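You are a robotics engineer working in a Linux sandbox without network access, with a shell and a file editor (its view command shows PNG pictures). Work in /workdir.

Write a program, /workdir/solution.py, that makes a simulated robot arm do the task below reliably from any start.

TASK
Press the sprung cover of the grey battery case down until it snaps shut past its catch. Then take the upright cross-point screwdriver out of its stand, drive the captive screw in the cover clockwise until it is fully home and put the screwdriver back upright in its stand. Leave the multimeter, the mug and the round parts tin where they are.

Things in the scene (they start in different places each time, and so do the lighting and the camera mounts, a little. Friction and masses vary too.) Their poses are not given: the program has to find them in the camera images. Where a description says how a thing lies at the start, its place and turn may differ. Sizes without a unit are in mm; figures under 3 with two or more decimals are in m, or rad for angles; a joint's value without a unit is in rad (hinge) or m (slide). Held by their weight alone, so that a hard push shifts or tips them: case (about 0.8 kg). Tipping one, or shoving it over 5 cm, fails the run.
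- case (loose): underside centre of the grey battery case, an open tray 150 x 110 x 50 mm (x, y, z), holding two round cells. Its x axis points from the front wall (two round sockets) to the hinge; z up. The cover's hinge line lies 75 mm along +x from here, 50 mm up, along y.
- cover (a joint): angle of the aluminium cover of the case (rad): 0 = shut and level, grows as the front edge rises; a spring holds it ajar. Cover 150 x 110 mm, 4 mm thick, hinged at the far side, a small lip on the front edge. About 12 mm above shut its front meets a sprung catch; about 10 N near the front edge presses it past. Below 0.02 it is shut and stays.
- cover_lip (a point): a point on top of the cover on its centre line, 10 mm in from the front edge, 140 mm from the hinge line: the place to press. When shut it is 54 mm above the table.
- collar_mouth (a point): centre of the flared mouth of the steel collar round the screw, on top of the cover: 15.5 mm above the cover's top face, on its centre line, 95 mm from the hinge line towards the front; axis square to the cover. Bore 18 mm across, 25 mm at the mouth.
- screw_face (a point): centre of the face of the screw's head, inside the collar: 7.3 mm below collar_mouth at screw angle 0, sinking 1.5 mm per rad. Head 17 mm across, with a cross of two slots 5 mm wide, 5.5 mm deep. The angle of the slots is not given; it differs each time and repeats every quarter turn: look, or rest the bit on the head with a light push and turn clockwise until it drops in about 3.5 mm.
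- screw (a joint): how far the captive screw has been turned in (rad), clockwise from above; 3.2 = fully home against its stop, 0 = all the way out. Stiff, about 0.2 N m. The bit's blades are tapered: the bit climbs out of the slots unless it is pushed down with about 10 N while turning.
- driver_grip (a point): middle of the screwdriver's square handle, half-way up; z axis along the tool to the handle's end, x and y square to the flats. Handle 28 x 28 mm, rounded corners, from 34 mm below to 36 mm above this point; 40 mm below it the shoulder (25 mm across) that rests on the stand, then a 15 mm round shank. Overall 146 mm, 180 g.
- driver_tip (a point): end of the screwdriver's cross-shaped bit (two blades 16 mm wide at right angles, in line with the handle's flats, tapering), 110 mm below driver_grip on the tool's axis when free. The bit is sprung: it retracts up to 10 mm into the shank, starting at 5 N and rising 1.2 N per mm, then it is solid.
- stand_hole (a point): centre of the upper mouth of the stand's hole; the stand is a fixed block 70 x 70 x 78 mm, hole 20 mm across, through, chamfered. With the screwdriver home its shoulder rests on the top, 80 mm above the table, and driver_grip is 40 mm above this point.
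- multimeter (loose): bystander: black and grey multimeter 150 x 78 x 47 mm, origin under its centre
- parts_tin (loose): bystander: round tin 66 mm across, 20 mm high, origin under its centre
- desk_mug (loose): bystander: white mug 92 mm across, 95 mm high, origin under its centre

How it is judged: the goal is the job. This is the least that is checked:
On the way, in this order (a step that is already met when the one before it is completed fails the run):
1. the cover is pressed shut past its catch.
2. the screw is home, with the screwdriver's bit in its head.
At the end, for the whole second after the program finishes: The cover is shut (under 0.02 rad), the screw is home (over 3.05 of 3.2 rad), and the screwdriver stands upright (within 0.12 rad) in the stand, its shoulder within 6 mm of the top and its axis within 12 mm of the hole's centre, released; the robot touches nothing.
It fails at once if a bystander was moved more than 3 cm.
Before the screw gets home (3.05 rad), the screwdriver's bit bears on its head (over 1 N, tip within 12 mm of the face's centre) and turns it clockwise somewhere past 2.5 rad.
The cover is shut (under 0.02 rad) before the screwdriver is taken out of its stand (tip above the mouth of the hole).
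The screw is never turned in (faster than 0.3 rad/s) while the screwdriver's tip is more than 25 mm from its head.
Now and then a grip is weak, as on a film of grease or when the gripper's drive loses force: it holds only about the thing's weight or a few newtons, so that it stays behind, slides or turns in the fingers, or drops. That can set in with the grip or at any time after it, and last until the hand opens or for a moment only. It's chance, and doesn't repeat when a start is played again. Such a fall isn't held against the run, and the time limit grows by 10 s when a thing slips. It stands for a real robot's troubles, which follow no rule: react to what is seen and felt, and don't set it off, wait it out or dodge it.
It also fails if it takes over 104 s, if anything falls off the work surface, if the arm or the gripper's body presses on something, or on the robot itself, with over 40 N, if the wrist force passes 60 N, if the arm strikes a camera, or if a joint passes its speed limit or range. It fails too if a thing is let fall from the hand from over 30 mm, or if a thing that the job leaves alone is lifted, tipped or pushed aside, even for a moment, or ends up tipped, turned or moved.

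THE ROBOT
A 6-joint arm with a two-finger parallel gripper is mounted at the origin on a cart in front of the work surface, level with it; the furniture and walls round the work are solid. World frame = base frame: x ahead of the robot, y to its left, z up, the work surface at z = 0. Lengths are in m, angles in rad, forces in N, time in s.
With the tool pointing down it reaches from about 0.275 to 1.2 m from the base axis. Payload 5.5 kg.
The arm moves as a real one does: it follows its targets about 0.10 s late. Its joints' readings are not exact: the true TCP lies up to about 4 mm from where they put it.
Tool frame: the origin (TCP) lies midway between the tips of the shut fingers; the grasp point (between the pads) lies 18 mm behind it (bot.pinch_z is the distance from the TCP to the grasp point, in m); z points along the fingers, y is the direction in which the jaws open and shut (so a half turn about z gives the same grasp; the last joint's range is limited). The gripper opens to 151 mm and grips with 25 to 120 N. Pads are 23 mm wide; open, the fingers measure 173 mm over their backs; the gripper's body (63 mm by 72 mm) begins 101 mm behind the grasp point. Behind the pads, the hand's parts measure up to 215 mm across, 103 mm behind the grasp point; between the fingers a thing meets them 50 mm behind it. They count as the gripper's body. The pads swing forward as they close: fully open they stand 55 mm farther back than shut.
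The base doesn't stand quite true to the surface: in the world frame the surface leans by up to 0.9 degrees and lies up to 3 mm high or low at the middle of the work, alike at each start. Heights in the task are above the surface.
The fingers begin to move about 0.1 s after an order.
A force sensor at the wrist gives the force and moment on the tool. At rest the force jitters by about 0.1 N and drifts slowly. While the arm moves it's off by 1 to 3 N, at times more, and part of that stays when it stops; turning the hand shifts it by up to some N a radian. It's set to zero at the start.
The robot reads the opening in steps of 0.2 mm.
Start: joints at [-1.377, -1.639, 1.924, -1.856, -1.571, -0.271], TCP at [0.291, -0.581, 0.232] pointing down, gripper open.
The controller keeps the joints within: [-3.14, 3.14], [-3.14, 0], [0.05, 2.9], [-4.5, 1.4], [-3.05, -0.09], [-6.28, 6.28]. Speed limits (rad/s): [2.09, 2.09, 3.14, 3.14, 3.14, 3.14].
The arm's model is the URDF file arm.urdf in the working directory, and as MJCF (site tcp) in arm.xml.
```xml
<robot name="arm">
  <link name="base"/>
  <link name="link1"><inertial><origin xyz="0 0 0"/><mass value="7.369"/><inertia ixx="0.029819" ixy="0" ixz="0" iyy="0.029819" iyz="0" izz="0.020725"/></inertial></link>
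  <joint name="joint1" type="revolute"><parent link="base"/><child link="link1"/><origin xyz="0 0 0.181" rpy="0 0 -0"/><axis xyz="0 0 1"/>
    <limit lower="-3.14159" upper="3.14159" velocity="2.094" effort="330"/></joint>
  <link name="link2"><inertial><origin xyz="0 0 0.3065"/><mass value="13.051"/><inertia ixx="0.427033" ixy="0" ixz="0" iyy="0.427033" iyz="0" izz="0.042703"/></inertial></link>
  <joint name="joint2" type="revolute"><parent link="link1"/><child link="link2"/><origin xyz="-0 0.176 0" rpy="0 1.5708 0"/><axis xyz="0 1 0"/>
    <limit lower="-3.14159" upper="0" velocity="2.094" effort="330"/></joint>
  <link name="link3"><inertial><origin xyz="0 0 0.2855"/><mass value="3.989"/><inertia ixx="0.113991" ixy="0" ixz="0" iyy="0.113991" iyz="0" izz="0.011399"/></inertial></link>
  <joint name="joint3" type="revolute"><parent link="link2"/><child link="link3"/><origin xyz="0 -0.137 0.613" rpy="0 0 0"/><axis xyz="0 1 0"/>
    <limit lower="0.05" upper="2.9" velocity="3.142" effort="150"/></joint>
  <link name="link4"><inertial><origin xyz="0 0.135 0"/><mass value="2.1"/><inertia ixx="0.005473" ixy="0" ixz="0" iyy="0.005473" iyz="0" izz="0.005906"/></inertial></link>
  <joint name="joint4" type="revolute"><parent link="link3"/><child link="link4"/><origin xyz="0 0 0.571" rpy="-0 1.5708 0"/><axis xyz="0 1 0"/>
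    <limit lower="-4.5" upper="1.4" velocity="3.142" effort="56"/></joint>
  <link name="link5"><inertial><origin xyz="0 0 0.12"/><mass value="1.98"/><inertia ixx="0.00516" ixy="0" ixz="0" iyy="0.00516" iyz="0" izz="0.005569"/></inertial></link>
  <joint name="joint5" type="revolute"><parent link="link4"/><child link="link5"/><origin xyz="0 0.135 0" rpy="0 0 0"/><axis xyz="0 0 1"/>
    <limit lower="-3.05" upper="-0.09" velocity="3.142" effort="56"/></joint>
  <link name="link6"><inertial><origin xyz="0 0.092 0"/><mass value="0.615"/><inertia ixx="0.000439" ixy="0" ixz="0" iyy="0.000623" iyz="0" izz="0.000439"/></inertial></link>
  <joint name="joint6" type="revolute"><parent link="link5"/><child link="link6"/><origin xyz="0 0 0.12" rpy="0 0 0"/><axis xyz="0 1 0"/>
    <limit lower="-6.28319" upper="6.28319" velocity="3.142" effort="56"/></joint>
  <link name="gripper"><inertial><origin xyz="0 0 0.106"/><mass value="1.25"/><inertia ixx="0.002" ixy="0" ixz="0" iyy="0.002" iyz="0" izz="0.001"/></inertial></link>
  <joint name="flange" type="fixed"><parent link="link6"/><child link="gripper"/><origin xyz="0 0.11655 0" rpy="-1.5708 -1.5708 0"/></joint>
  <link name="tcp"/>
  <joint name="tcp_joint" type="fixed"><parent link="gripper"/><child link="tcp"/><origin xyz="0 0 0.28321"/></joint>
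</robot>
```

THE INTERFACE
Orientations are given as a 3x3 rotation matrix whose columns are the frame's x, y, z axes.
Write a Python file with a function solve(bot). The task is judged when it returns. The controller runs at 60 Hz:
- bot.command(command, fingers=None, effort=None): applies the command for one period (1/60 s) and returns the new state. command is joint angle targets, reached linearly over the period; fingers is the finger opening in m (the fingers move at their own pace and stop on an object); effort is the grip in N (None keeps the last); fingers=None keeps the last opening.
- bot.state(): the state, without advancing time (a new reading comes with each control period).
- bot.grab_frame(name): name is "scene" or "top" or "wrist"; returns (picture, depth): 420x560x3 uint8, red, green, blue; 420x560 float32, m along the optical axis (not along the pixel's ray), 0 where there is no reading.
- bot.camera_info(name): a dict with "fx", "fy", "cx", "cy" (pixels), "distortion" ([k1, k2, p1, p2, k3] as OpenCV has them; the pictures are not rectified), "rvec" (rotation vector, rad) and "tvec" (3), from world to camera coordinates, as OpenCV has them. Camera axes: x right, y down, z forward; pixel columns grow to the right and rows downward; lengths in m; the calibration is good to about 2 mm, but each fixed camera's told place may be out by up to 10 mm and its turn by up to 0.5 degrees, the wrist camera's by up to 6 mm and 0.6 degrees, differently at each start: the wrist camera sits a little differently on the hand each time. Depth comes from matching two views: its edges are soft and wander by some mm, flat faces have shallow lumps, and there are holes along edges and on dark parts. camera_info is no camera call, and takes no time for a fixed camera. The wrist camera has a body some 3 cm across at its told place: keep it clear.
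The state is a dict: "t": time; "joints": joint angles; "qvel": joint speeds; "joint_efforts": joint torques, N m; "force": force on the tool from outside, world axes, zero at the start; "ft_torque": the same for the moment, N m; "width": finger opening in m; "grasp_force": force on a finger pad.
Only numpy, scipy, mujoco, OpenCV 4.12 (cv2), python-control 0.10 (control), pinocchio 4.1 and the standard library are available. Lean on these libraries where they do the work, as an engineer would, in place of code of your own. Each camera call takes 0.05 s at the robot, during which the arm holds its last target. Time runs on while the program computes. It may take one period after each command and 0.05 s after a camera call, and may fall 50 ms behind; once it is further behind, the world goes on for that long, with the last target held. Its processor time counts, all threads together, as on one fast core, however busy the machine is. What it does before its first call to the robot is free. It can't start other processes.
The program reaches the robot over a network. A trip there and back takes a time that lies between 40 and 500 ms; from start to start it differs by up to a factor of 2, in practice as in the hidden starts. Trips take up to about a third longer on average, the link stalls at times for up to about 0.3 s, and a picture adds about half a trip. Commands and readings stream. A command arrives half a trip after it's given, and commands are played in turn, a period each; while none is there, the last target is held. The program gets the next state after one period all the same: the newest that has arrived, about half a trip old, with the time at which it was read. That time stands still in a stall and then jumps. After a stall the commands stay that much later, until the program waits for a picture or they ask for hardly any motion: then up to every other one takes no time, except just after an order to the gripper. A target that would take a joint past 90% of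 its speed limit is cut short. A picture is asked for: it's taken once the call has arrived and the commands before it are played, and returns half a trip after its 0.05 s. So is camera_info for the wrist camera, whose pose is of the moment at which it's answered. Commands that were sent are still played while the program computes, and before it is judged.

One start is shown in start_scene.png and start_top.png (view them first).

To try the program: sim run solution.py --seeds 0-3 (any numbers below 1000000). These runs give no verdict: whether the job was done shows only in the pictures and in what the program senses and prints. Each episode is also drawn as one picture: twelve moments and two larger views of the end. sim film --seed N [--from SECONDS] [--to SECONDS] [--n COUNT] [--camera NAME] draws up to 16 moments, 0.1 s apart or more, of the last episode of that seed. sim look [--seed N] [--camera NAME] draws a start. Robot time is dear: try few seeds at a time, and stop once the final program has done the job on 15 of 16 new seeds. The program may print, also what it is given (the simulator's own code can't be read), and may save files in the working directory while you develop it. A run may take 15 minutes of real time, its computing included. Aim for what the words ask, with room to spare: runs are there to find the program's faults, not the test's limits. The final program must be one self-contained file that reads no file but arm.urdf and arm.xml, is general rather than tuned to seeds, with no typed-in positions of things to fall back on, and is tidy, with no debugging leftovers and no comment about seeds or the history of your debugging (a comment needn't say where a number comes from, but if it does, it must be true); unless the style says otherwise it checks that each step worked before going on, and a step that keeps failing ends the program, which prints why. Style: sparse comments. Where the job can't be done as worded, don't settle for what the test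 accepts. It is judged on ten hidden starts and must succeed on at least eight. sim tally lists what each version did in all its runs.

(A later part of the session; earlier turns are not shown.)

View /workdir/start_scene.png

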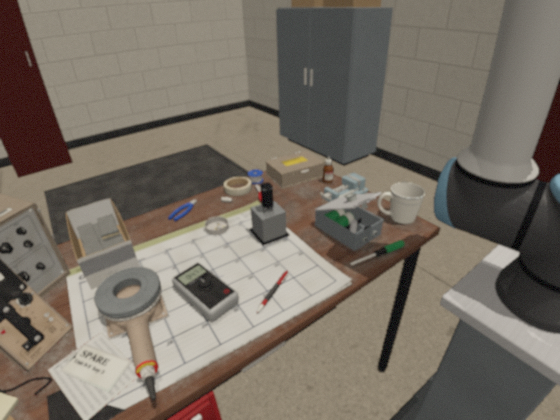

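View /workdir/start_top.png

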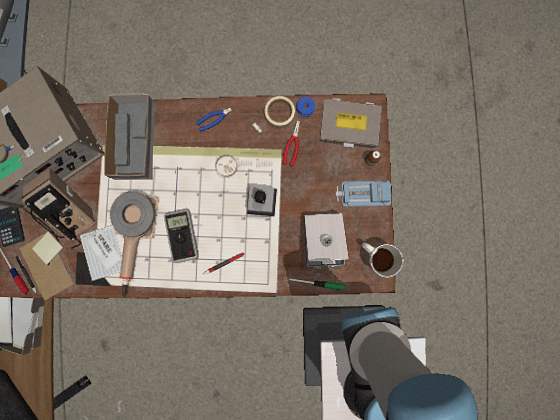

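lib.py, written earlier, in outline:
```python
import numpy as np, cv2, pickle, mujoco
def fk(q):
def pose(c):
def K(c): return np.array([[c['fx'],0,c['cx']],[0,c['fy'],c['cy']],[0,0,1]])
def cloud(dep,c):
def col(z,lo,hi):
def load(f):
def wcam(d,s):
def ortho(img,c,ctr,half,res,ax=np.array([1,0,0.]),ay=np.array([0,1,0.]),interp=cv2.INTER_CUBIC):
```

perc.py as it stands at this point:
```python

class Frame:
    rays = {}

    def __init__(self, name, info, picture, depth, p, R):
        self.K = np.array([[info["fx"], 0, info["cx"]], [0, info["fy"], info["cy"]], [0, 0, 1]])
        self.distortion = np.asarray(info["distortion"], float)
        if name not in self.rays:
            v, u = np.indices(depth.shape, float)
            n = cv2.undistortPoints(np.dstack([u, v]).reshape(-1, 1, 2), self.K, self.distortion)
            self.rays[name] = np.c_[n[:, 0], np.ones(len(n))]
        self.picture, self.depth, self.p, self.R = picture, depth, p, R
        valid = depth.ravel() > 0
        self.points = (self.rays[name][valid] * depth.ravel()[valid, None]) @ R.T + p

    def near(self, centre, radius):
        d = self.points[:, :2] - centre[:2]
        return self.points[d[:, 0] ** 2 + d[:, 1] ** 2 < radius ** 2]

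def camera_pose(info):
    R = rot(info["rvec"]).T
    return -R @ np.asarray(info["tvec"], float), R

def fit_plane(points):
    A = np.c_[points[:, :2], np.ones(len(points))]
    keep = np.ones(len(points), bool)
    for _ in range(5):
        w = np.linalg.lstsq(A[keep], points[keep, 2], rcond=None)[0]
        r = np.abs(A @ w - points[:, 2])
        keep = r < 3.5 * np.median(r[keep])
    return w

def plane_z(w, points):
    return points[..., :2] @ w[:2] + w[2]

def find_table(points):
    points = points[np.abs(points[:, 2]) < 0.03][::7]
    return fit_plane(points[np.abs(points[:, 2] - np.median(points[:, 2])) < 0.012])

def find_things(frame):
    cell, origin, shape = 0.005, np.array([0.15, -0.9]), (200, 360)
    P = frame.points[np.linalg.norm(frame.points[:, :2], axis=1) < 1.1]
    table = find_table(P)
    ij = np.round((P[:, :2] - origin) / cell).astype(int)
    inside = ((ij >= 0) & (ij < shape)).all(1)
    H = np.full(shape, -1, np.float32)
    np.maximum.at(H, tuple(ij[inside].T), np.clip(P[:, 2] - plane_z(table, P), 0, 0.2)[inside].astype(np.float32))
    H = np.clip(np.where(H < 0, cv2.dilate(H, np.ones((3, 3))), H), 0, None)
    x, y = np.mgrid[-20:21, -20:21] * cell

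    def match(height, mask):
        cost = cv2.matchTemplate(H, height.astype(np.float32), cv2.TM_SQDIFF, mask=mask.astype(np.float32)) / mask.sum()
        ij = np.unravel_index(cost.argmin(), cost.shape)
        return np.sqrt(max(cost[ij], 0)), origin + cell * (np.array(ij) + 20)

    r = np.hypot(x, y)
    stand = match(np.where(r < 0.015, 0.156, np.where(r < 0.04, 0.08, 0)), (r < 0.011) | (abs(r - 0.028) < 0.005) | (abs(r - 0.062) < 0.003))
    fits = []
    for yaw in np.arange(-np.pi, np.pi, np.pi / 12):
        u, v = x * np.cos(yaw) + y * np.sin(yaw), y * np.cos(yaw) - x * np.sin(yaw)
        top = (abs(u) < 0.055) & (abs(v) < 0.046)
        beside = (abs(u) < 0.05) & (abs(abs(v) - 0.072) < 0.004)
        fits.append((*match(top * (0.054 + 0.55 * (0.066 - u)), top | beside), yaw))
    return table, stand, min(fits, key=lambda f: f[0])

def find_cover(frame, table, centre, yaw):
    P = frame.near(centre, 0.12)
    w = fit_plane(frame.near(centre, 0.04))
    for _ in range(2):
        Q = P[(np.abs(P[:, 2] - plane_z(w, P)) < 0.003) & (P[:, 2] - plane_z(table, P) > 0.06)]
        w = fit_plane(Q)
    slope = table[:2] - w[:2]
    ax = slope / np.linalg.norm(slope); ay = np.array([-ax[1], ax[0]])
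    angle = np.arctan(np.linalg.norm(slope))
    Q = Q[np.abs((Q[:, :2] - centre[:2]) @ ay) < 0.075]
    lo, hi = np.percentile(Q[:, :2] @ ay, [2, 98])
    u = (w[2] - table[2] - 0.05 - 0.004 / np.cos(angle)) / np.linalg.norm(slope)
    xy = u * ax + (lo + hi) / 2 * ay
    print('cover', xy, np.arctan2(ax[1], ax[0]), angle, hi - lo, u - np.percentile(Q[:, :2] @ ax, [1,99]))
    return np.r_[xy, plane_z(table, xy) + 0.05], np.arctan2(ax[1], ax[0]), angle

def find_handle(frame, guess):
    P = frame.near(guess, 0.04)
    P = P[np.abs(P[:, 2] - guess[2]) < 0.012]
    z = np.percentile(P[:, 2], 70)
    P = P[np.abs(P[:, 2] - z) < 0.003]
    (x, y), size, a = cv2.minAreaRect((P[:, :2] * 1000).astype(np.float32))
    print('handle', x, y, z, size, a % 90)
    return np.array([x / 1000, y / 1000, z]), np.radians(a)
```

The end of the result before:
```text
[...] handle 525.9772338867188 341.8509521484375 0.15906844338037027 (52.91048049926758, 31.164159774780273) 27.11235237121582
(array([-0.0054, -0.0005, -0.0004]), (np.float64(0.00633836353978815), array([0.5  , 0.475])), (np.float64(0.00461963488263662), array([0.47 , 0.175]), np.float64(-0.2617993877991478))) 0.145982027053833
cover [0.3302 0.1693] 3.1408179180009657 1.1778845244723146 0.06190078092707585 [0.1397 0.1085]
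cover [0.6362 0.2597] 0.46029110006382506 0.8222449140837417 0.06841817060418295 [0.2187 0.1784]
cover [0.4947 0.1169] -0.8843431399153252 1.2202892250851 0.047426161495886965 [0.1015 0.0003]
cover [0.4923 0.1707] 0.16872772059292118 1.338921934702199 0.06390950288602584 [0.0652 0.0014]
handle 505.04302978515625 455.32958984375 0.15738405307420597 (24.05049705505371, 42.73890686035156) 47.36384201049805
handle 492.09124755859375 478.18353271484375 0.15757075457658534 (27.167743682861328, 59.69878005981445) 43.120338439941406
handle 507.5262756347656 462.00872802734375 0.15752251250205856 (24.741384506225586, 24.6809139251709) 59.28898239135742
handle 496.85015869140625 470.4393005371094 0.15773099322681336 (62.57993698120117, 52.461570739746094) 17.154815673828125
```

```bash
cd /workdir; python3 - <<'E'
s=open('perc.py').read()
s=s.replace('''    w = fit_plane(frame.near(centre, 0.04))
''','''    expected = plane_z(table, P) + 0.09 - 0.55 * (P[:, :2] - centre[:2]) @ [np.cos(yaw), np.sin(yaw)]
    w = fit_plane(P[(np.abs(P[:, 2] - expected) < 0.025) & (np.linalg.norm(P[:, :2] - centre[:2], axis=1) < 0.045)])
''')
s=s.replace('''    z = np.percentile(P[:, 2], 70)
    P = P[np.abs(P[:, 2] - z) < 0.003]
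''','''    z = np.percentile(P[:, 2], 70)
    P = blob(P[np.abs(P[:, 2] - z) < 0.003], 0.0015)
''')
s=s.replace("def find_table",'''def blob(points, cell):
    ij = ((points[:, :2] - points[:, :2].min(0)) / cell).astype(int)
    grid = np.zeros(ij.max(0) + 1, np.uint8)
    grid[tuple(ij.T)] = 1
    labels = cv2.connectedComponents(grid)[1][tuple(ij.T)]
    return points[labels == np.bincount(labels).argmax()]

def find_table''')
s=s.replace("    Q = Q[np.abs((Q[:, :2] - centre[:2]) @ ay) < 0.075]\n","    Q = blob(Q, 0.003)\n")
open('perc.py','w').write(s)
E
(cat base.py perc.py p2.py; echo "TAG='p2'"; cat rec.py) > probe2.py; python3 -c "
from lib import *
exec(open('base.py').read()+open('perc.py').read())
import time
for f in ('data/p1_31007.pkl','data/p1_30729.pkl'):
    d=load(f); ti=d['info']['top'][0]; t=time.time(); r=find_things(Frame('top',ti,*d['frames'][0][1],*camera_pose(ti))); print(r,time.time()-t)
    for n,im,s,k in d['frames'][1:5]:
        c=wcam(d,s); F=Frame('wrist',c,*im,*camera_pose(c)); find_cover(F,find_table(F.near(r[2][1],.25)),r[2][1],r[2][2])
    for n,im,s,k in d['frames'][5:]:
        c=wcam(d,s); F=Frame('wrist',c,*im,*camera_pose(c)); find_handle(F,np.r_[r[1][1],.158])
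"
```

```text
(array([-0.0057, -0.0057,  0.0067]), (np.float64(0.005210382965773333), array([0.53, 0.34])), (np.float64(0.008594329529056699), array([0.49, 0.17]), np.float64(1.7763568394002505e-15))) 0.17345142364501953
cover [0.5401 0.1729] -0.06648965771450104 0.611440859217966 0.100208482570844 [0.1157 0.0082]
cover [0.5399 0.1722] -0.06513129553637932 0.6108153617520524 0.10207892411052386 [0.0996 0.0082]
cover [0.5432 0.1721] -0.07167253394338657 0.6139090171831704 0.097798199584095 [0.1257 0.0084]
cover [0.5454 0.1731] -0.06237297834815532 0.6139760337970307 0.10139641276710457 [0.1264 0.0103]
handle 527.2576904296875 339.4151611328125 0.15893751659368055 (23.550703048706055, 24.264053344726562) 74.57530975341797
handle 525.6564331054688 339.8302917480469 0.15894470539072234 (23.735877990722656, 23.542388916015625) 76.38875579833984
handle 526.1725463867188 341.98089599609375 0.15892645202943856 (25.17325210571289, 24.660266876220703) 78.4376220703125
handle 526.756103515625 341.7153625488281 0.15906844338037027 (23.933452606201172, 25.721590042114258) 76.88812255859375
(array([-0.0054, -0.0005, -0.0004]), (np.float64(0.00633836353978815), array([0.5  , 0.475])), (np.float64(0.00461963488263662), array([0.47 , 0.175]), np.float64(-0.2617993877991478))) 0.1505870819091797
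cover [0.5416 0.1572] -0.28364798521791096 0.4607748489359893 0.10080734496089594 [0.1355 0.0119]
cover [0.5412 0.1568] -0.2828414106127799 0.46031692098525306 0.10165252146982506 [0.1294 0.0121]
cover [0.5394 0.1509] -0.2886244304833804 0.4625535475466127 0.10128575326666167 [0.138 0.013]
cover [0.5451 0.1474] -0.27988079957907636 0.46282652655372375 0.10212815827044133 [0.1383 0.0278]
handle 499.2871398925781 461.0610656738281 0.15738405307420597 (23.91071128845215, 25.380069732666016) 58.24850845336914
handle 502.62054443359375 466.30157470703125 0.15757075457658534 (25.099620819091797, 24.57132339477539) 59.49125671386719
handle 507.5262756347656 462.00872802734375 0.15752251250205856 (24.741384506225586, 24.6809139251709) 59.28898239135742
handle 507.29345703125 461.140869140625 0.15773099322681336 (24.195945739746094, 26.11990737915039) 54.899070739746094
```

```bash
cd /workdir; sim run probe2.py --seeds 1-2
```

```text
seed 1: stopped at 43.86 s: the force at the wrist passed 60 N (43.86 s, 0.27 s of it while the program computed)
  peaks (forces smoothed over 0.04 s; joint_speed as a share of its limit): {'wrist_N': 61.17, 'joint_speed': 0.9}
  printed:
    [-0.00540447 -0.00050693 -0.00040134] 0.00633836353978815 [0.5   0.475] 0.00461963488263662 [0.47  0.175] -0.2617993877991478
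    [0.00382801 0.00199178 0.00266813]
    cover [0.54242093 0.15741634] -0.281437872457 0.46059861325975215 0.10109901401760496 [0.13642328 0.01246135]
    a -0.03551724137931104 [0.54242093 0.15741634 0.05505806]
    handle 502.568115234375 457.392822265625 0.1575875085122667 (23.08319854736328, 23.77265167236328) 53.06724548339844
    handle 504.1130065917969 466.76458740234375 0.1574113713185465 (25.081939697265625, 25.347057342529297) 58.444679260253906
seed 2: ran (48.44 s, 0.32 s of it while the program computed)
  peaks (forces smoothed over 0.04 s; joint_speed as a share of its limit): {'wrist_N': 31.98, 'joint_speed': 0.9}
  printed:
    [-0.00072177 -0.00502936  0.00427165] 0.007202027959686374 [0.505 0.455] 0.00628174594290273 [0.515 0.175] 0.26179938779915135
    [ 6.15431398e-03 -6.61711350e-03  6.51280741e-07]
    cover [0.55768566 0.19326093] 0.3180818484240854 0.5302510355586469 0.10184293827958454 [0.12395113 0.01007535]
    a -0.014827586206897213 [0.55768566 0.19326093 0.05215399]
    handle 495.7821960449219 453.78131103515625 0.15498346405350183 (24.383670806884766, 24.688308715820312) 78.49340057373047
    handle 491.40191650390625 450.045166015625 0.15514302762322693 (24.715774536132812, 24.5457706451416) 86.41766357421875
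    saved data/p2_31534.pkl
seed 1 drawn, picture: /workdir/pics/film_6_1.png
seed 2 drawn, picture: /workdir/pics/film_6_2.png
2 run
```

View /workdir/pics/film_6_1.png

```bash
cd /workdir; python3 -c "import matplotlib" ; cat >> lib.py <<'E'
def series(d):
    L=d['log']; S=[l[2] for l in L]
    o={k:np.array([s[k] for s in S]) for k in S[0]}
    o['p']=np.array([fk(q)[0] for q in o['joints']]); o['pc']=np.array([fk(l[0])[0] for l in L]); o['qc']=np.array([l[0] for l in L]); return o
def plot(t,rows,fn='m.png',W=1500,H=230):
    out=[]
    for name,Y in rows:
        Y=np.asarray(Y).reshape(len(t),-1); im=np.full((H,W,3),255,np.uint8); lo,hi=Y.min(),Y.max()+1e-9
        X=((t-t[0])/(t[-1]-t[0])*(W-80)+70)
        for v in np.linspace(lo,hi,6):
            y=int(H-15-(v-lo)/(hi-lo)*(H-30)); cv2.line(im,(70,y),(W,y),(225,225,225)); cv2.putText(im,'%.4g'%v,(2,y+4),0,.42,(0,0,0))
        for v in np.arange(np.ceil(t[0]),t[-1],max(1,int((t[-1]-t[0])/25))):
            x=int((v-t[0])/(t[-1]-t[0])*(W-80)+70); cv2.line(im,(x,0),(x,H),(225,225,225)); cv2.putText(im,'%g'%v,(x,H-2),0,.4,(0,0,0))
        for y,c in zip(Y.T,[(0,0,220),(0,150,0),(220,0,0),(0,0,0)]):
            cv2.polylines(im,[np.c_[X,H-15-(y-lo)/(hi-lo)*(H-30)].astype(np.int32)],False,c,1,cv2.LINE_AA)
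        cv2.putText(im,name,(80,14),0,.55,(0,0,0)); out.append(im)
    cv2.imwrite(fn,np.vstack(out))
E
python3 -c "
from lib import *
d=load('data/p2_31534.pkl'); o=series(d); t=o['t']
plot(t,[('F',o['force']),('z',np.c_[o['p'][:,2],o['pc'][:,2]]),('M',o['ft_torque']),('w',o['width']),('gf',o['grasp_force'])])
m=(t>4)&(t<17)
for i in np.where(m)[0][::10]: print('%.2f'%t[i],o['p'][i,2].round(4),o['pc'][i,2].round(4),o['force'][i])
T=[]
for n,(im,dep),s,k in d['frames'][2:]:
    T.append(im[...,::-1])
T+=[T[0]*0]*(-len(T)%4)
cv2.imwrite('m2.png',np.vstack([np.hstack(T[i:i+4]) for i in range(0,len(T),4)]))
"
```

View /workdir/m.png

View /workdir/m2.png

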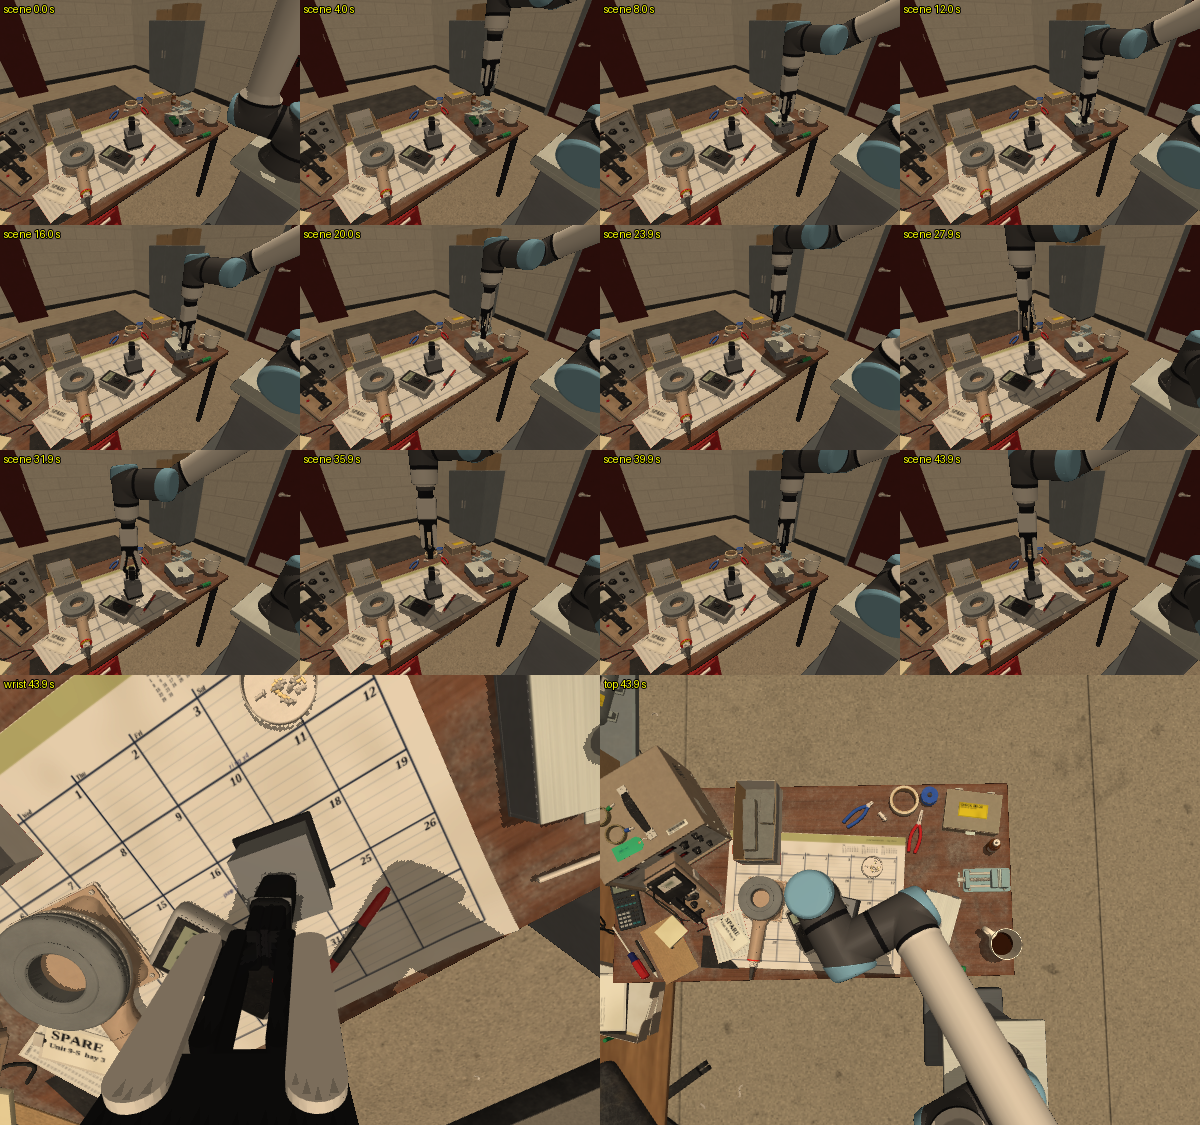

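```text
4.01 0.22 0.2166 [ 0.6125 -0.1893  0.2025]
4.19 0.2199 0.2025 [0.3037 0.0259 0.5905]
4.35 0.2154 0.1804 [0.28   0.2231 0.7317]
4.51 0.2014 0.1593 [-0.7504  0.5032  1.3576]
4.68 0.1802 0.1474 [-0.0705 -0.3811  1.2636]
4.84 0.1606 0.1455 [ 0.0493  0.8563 -0.5784]
5.03 0.1475 0.1455 [-0.1349 -0.0603 -1.0517]
5.18 0.1455 0.1455 [ 0.0307 -0.0637 -0.1569]
5.36 0.1455 0.1442 [ 0.0563 -0.0631  0.1585]
5.52 0.1455 0.1361 [-0.0262  0.0382  0.3917]
5.68 0.1437 0.1306 [ 0.2187 -0.2617  0.6554]
5.83 0.1371 0.1303 [0.0533 0.1972 0.3351]
6.02 0.1309 0.128 [-0.3589  0.1208  0.5246]
6.18 0.1302 0.1225 [-0.2896  0.445   1.1892]
6.36 0.1274 0.1138 [-0.3454 -0.0449  0.9156]
6.50 0.1229 0.1033 [-0.4891 -0.5218  1.2584]
6.68 0.1134 0.0931 [-1.4347 -0.5878  1.467 ]
6.85 0.1029 0.0851 [-0.9195 -0.7601  2.4011]
7.02 0.0928 0.0806 [-1.4347 -1.1666  2.264 ]
7.17 0.0854 0.0793 [-0.9949 -0.4448  1.9183]
7.36 0.0806 0.0789 [-1.4418 -0.4008  1.9255]
7.53 0.0794 0.0784 [-1.1937 -0.5084  2.2695]
7.68 0.079 0.0779 [-1.3638 -0.8788  2.0453]
7.85 0.0785 0.0774 [-1.5966 -0.5435  1.9742]
7.98 0.0781 0.077 [-1.3991 -0.669   2.0612]
8.19 0.0775 0.0765 [-1.178  -0.5915  1.9806]
8.35 0.077 0.076 [-1.4164 -0.6214  2.3186]
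8.52 0.0765 0.0755 [-1.2334 -0.9024  2.1439]
8.68 0.076 0.075 [-1.2498 -0.8122  2.1395]
8.86 0.0755 0.0745 [-1.3746 -0.9246  2.2528]
9.02 0.075 0.074 [-1.3721 -0.9611  2.1786]
9.18 0.0745 0.0735 [-1.277 -0.926  2.028]
9.35 0.074 0.073 [-1.228  -0.7906  2.1423]
9.52 0.0735 0.0725 [-1.7677 -1.0717  2.4419]
9.62 0.0732 0.072 [-1.6909 -0.9957  2.1953]
9.85 0.0726 0.0715 [-1.6388 -1.0113  2.3081]
10.01 0.0723 0.071 [-1.6493 -0.851   2.3646]
10.17 0.0718 0.0705 [-1.5861 -0.8764  2.3029]
10.36 0.0712 0.07 [-1.3279 -1.121   2.1686]
10.49 0.0708 0.0695 [-1.8372 -1.2335  1.9306]
10.68 0.0703 0.069 [-1.6921 -0.9031  2.0097]
10.82 0.0699 0.0685 [-1.4458 -1.2326  2.3806]
11.02 0.0693 0.068 [-2.6249 -1.4586  4.1245]
11.18 0.0689 0.0675 [-2.6216 -1.2074  5.8315]
11.36 0.0685 0.067 [-3.5798 -1.326   8.0601]
11.52 0.0681 0.0665 [-3.7483 -1.1661 10.0114]
11.68 0.0676 0.066 [-4.4839 -1.4098 10.738 ]
11.85 0.0672 0.0655 [-3.621  -1.1824 10.3033]
12.02 0.0666 0.065 [-3.2774 -1.1423  8.831 ]
12.18 0.0661 0.0645 [-3.5016 -1.0135  9.3646]
12.34 0.0656 0.064 [-2.6038 -1.2779  7.3553]
12.52 0.065 0.0635 [-2.3454 -1.3651  5.8234]
12.67 0.0645 0.063 [-2.2462 -1.486   5.4214]
12.85 0.064 0.0625 [-2.029  -1.108   4.3655]
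12.99 0.0635 0.062 [-1.281  -1.4356  3.7648]
13.19 0.0629 0.0615 [-1.0152 -1.4553  2.0301]
13.34 0.0624 0.061 [-0.8027 -1.3822  2.3744]
13.52 0.0618 0.0605 [-0.2575 -0.7052  0.8216]
13.68 0.0613 0.06 [-0.0147 -0.5985  1.2872]
13.85 0.0608 0.0595 [ 0.1138 -0.3929  0.3508]
14.01 0.0603 0.059 [-0.0721 -0.1383 -0.1359]
14.18 0.0598 0.0585 [0.1752 0.1117 0.0428]
14.35 0.0593 0.058 [0.0058 0.079  0.0095]
14.52 0.0588 0.0575 [ 0.1406  0.126  -0.147 ]
14.68 0.0583 0.057 [ 0.2696  0.1213 -0.0117]
14.85 0.0578 0.0565 [-0.4266  0.0158  0.7861]
15.01 0.0573 0.056 [-1.0705 -0.0525  2.1318]
15.18 0.0568 0.0555 [-1.7691  0.0416  2.2795]
15.35 0.0565 0.055 [-3.8211 -0.314   7.8341]
15.52 0.0563 0.0545 [-4.8739 -0.6295 13.9214]
15.67 0.0561 0.054 [-5.6733 -0.2641 18.8139]
15.84 0.0559 0.0559 [-7.375  -0.512  24.6025]
16.02 0.0557 0.0644 [-8.803  -0.5657 30.8677]
16.18 0.056 0.0757 [-2.4269  0.4074 17.9414]
16.33 0.0596 0.0829 [ 0.0587  0.3324 -0.3147]
16.51 0.0706 0.084 [ 0.2068 -0.3663  0.1798]
16.68 0.0806 0.0848 [-0.4058 -0.0844 -0.0773]
16.79 0.0834 0.0879 [-0.0457 -0.3138  0.1348]
```

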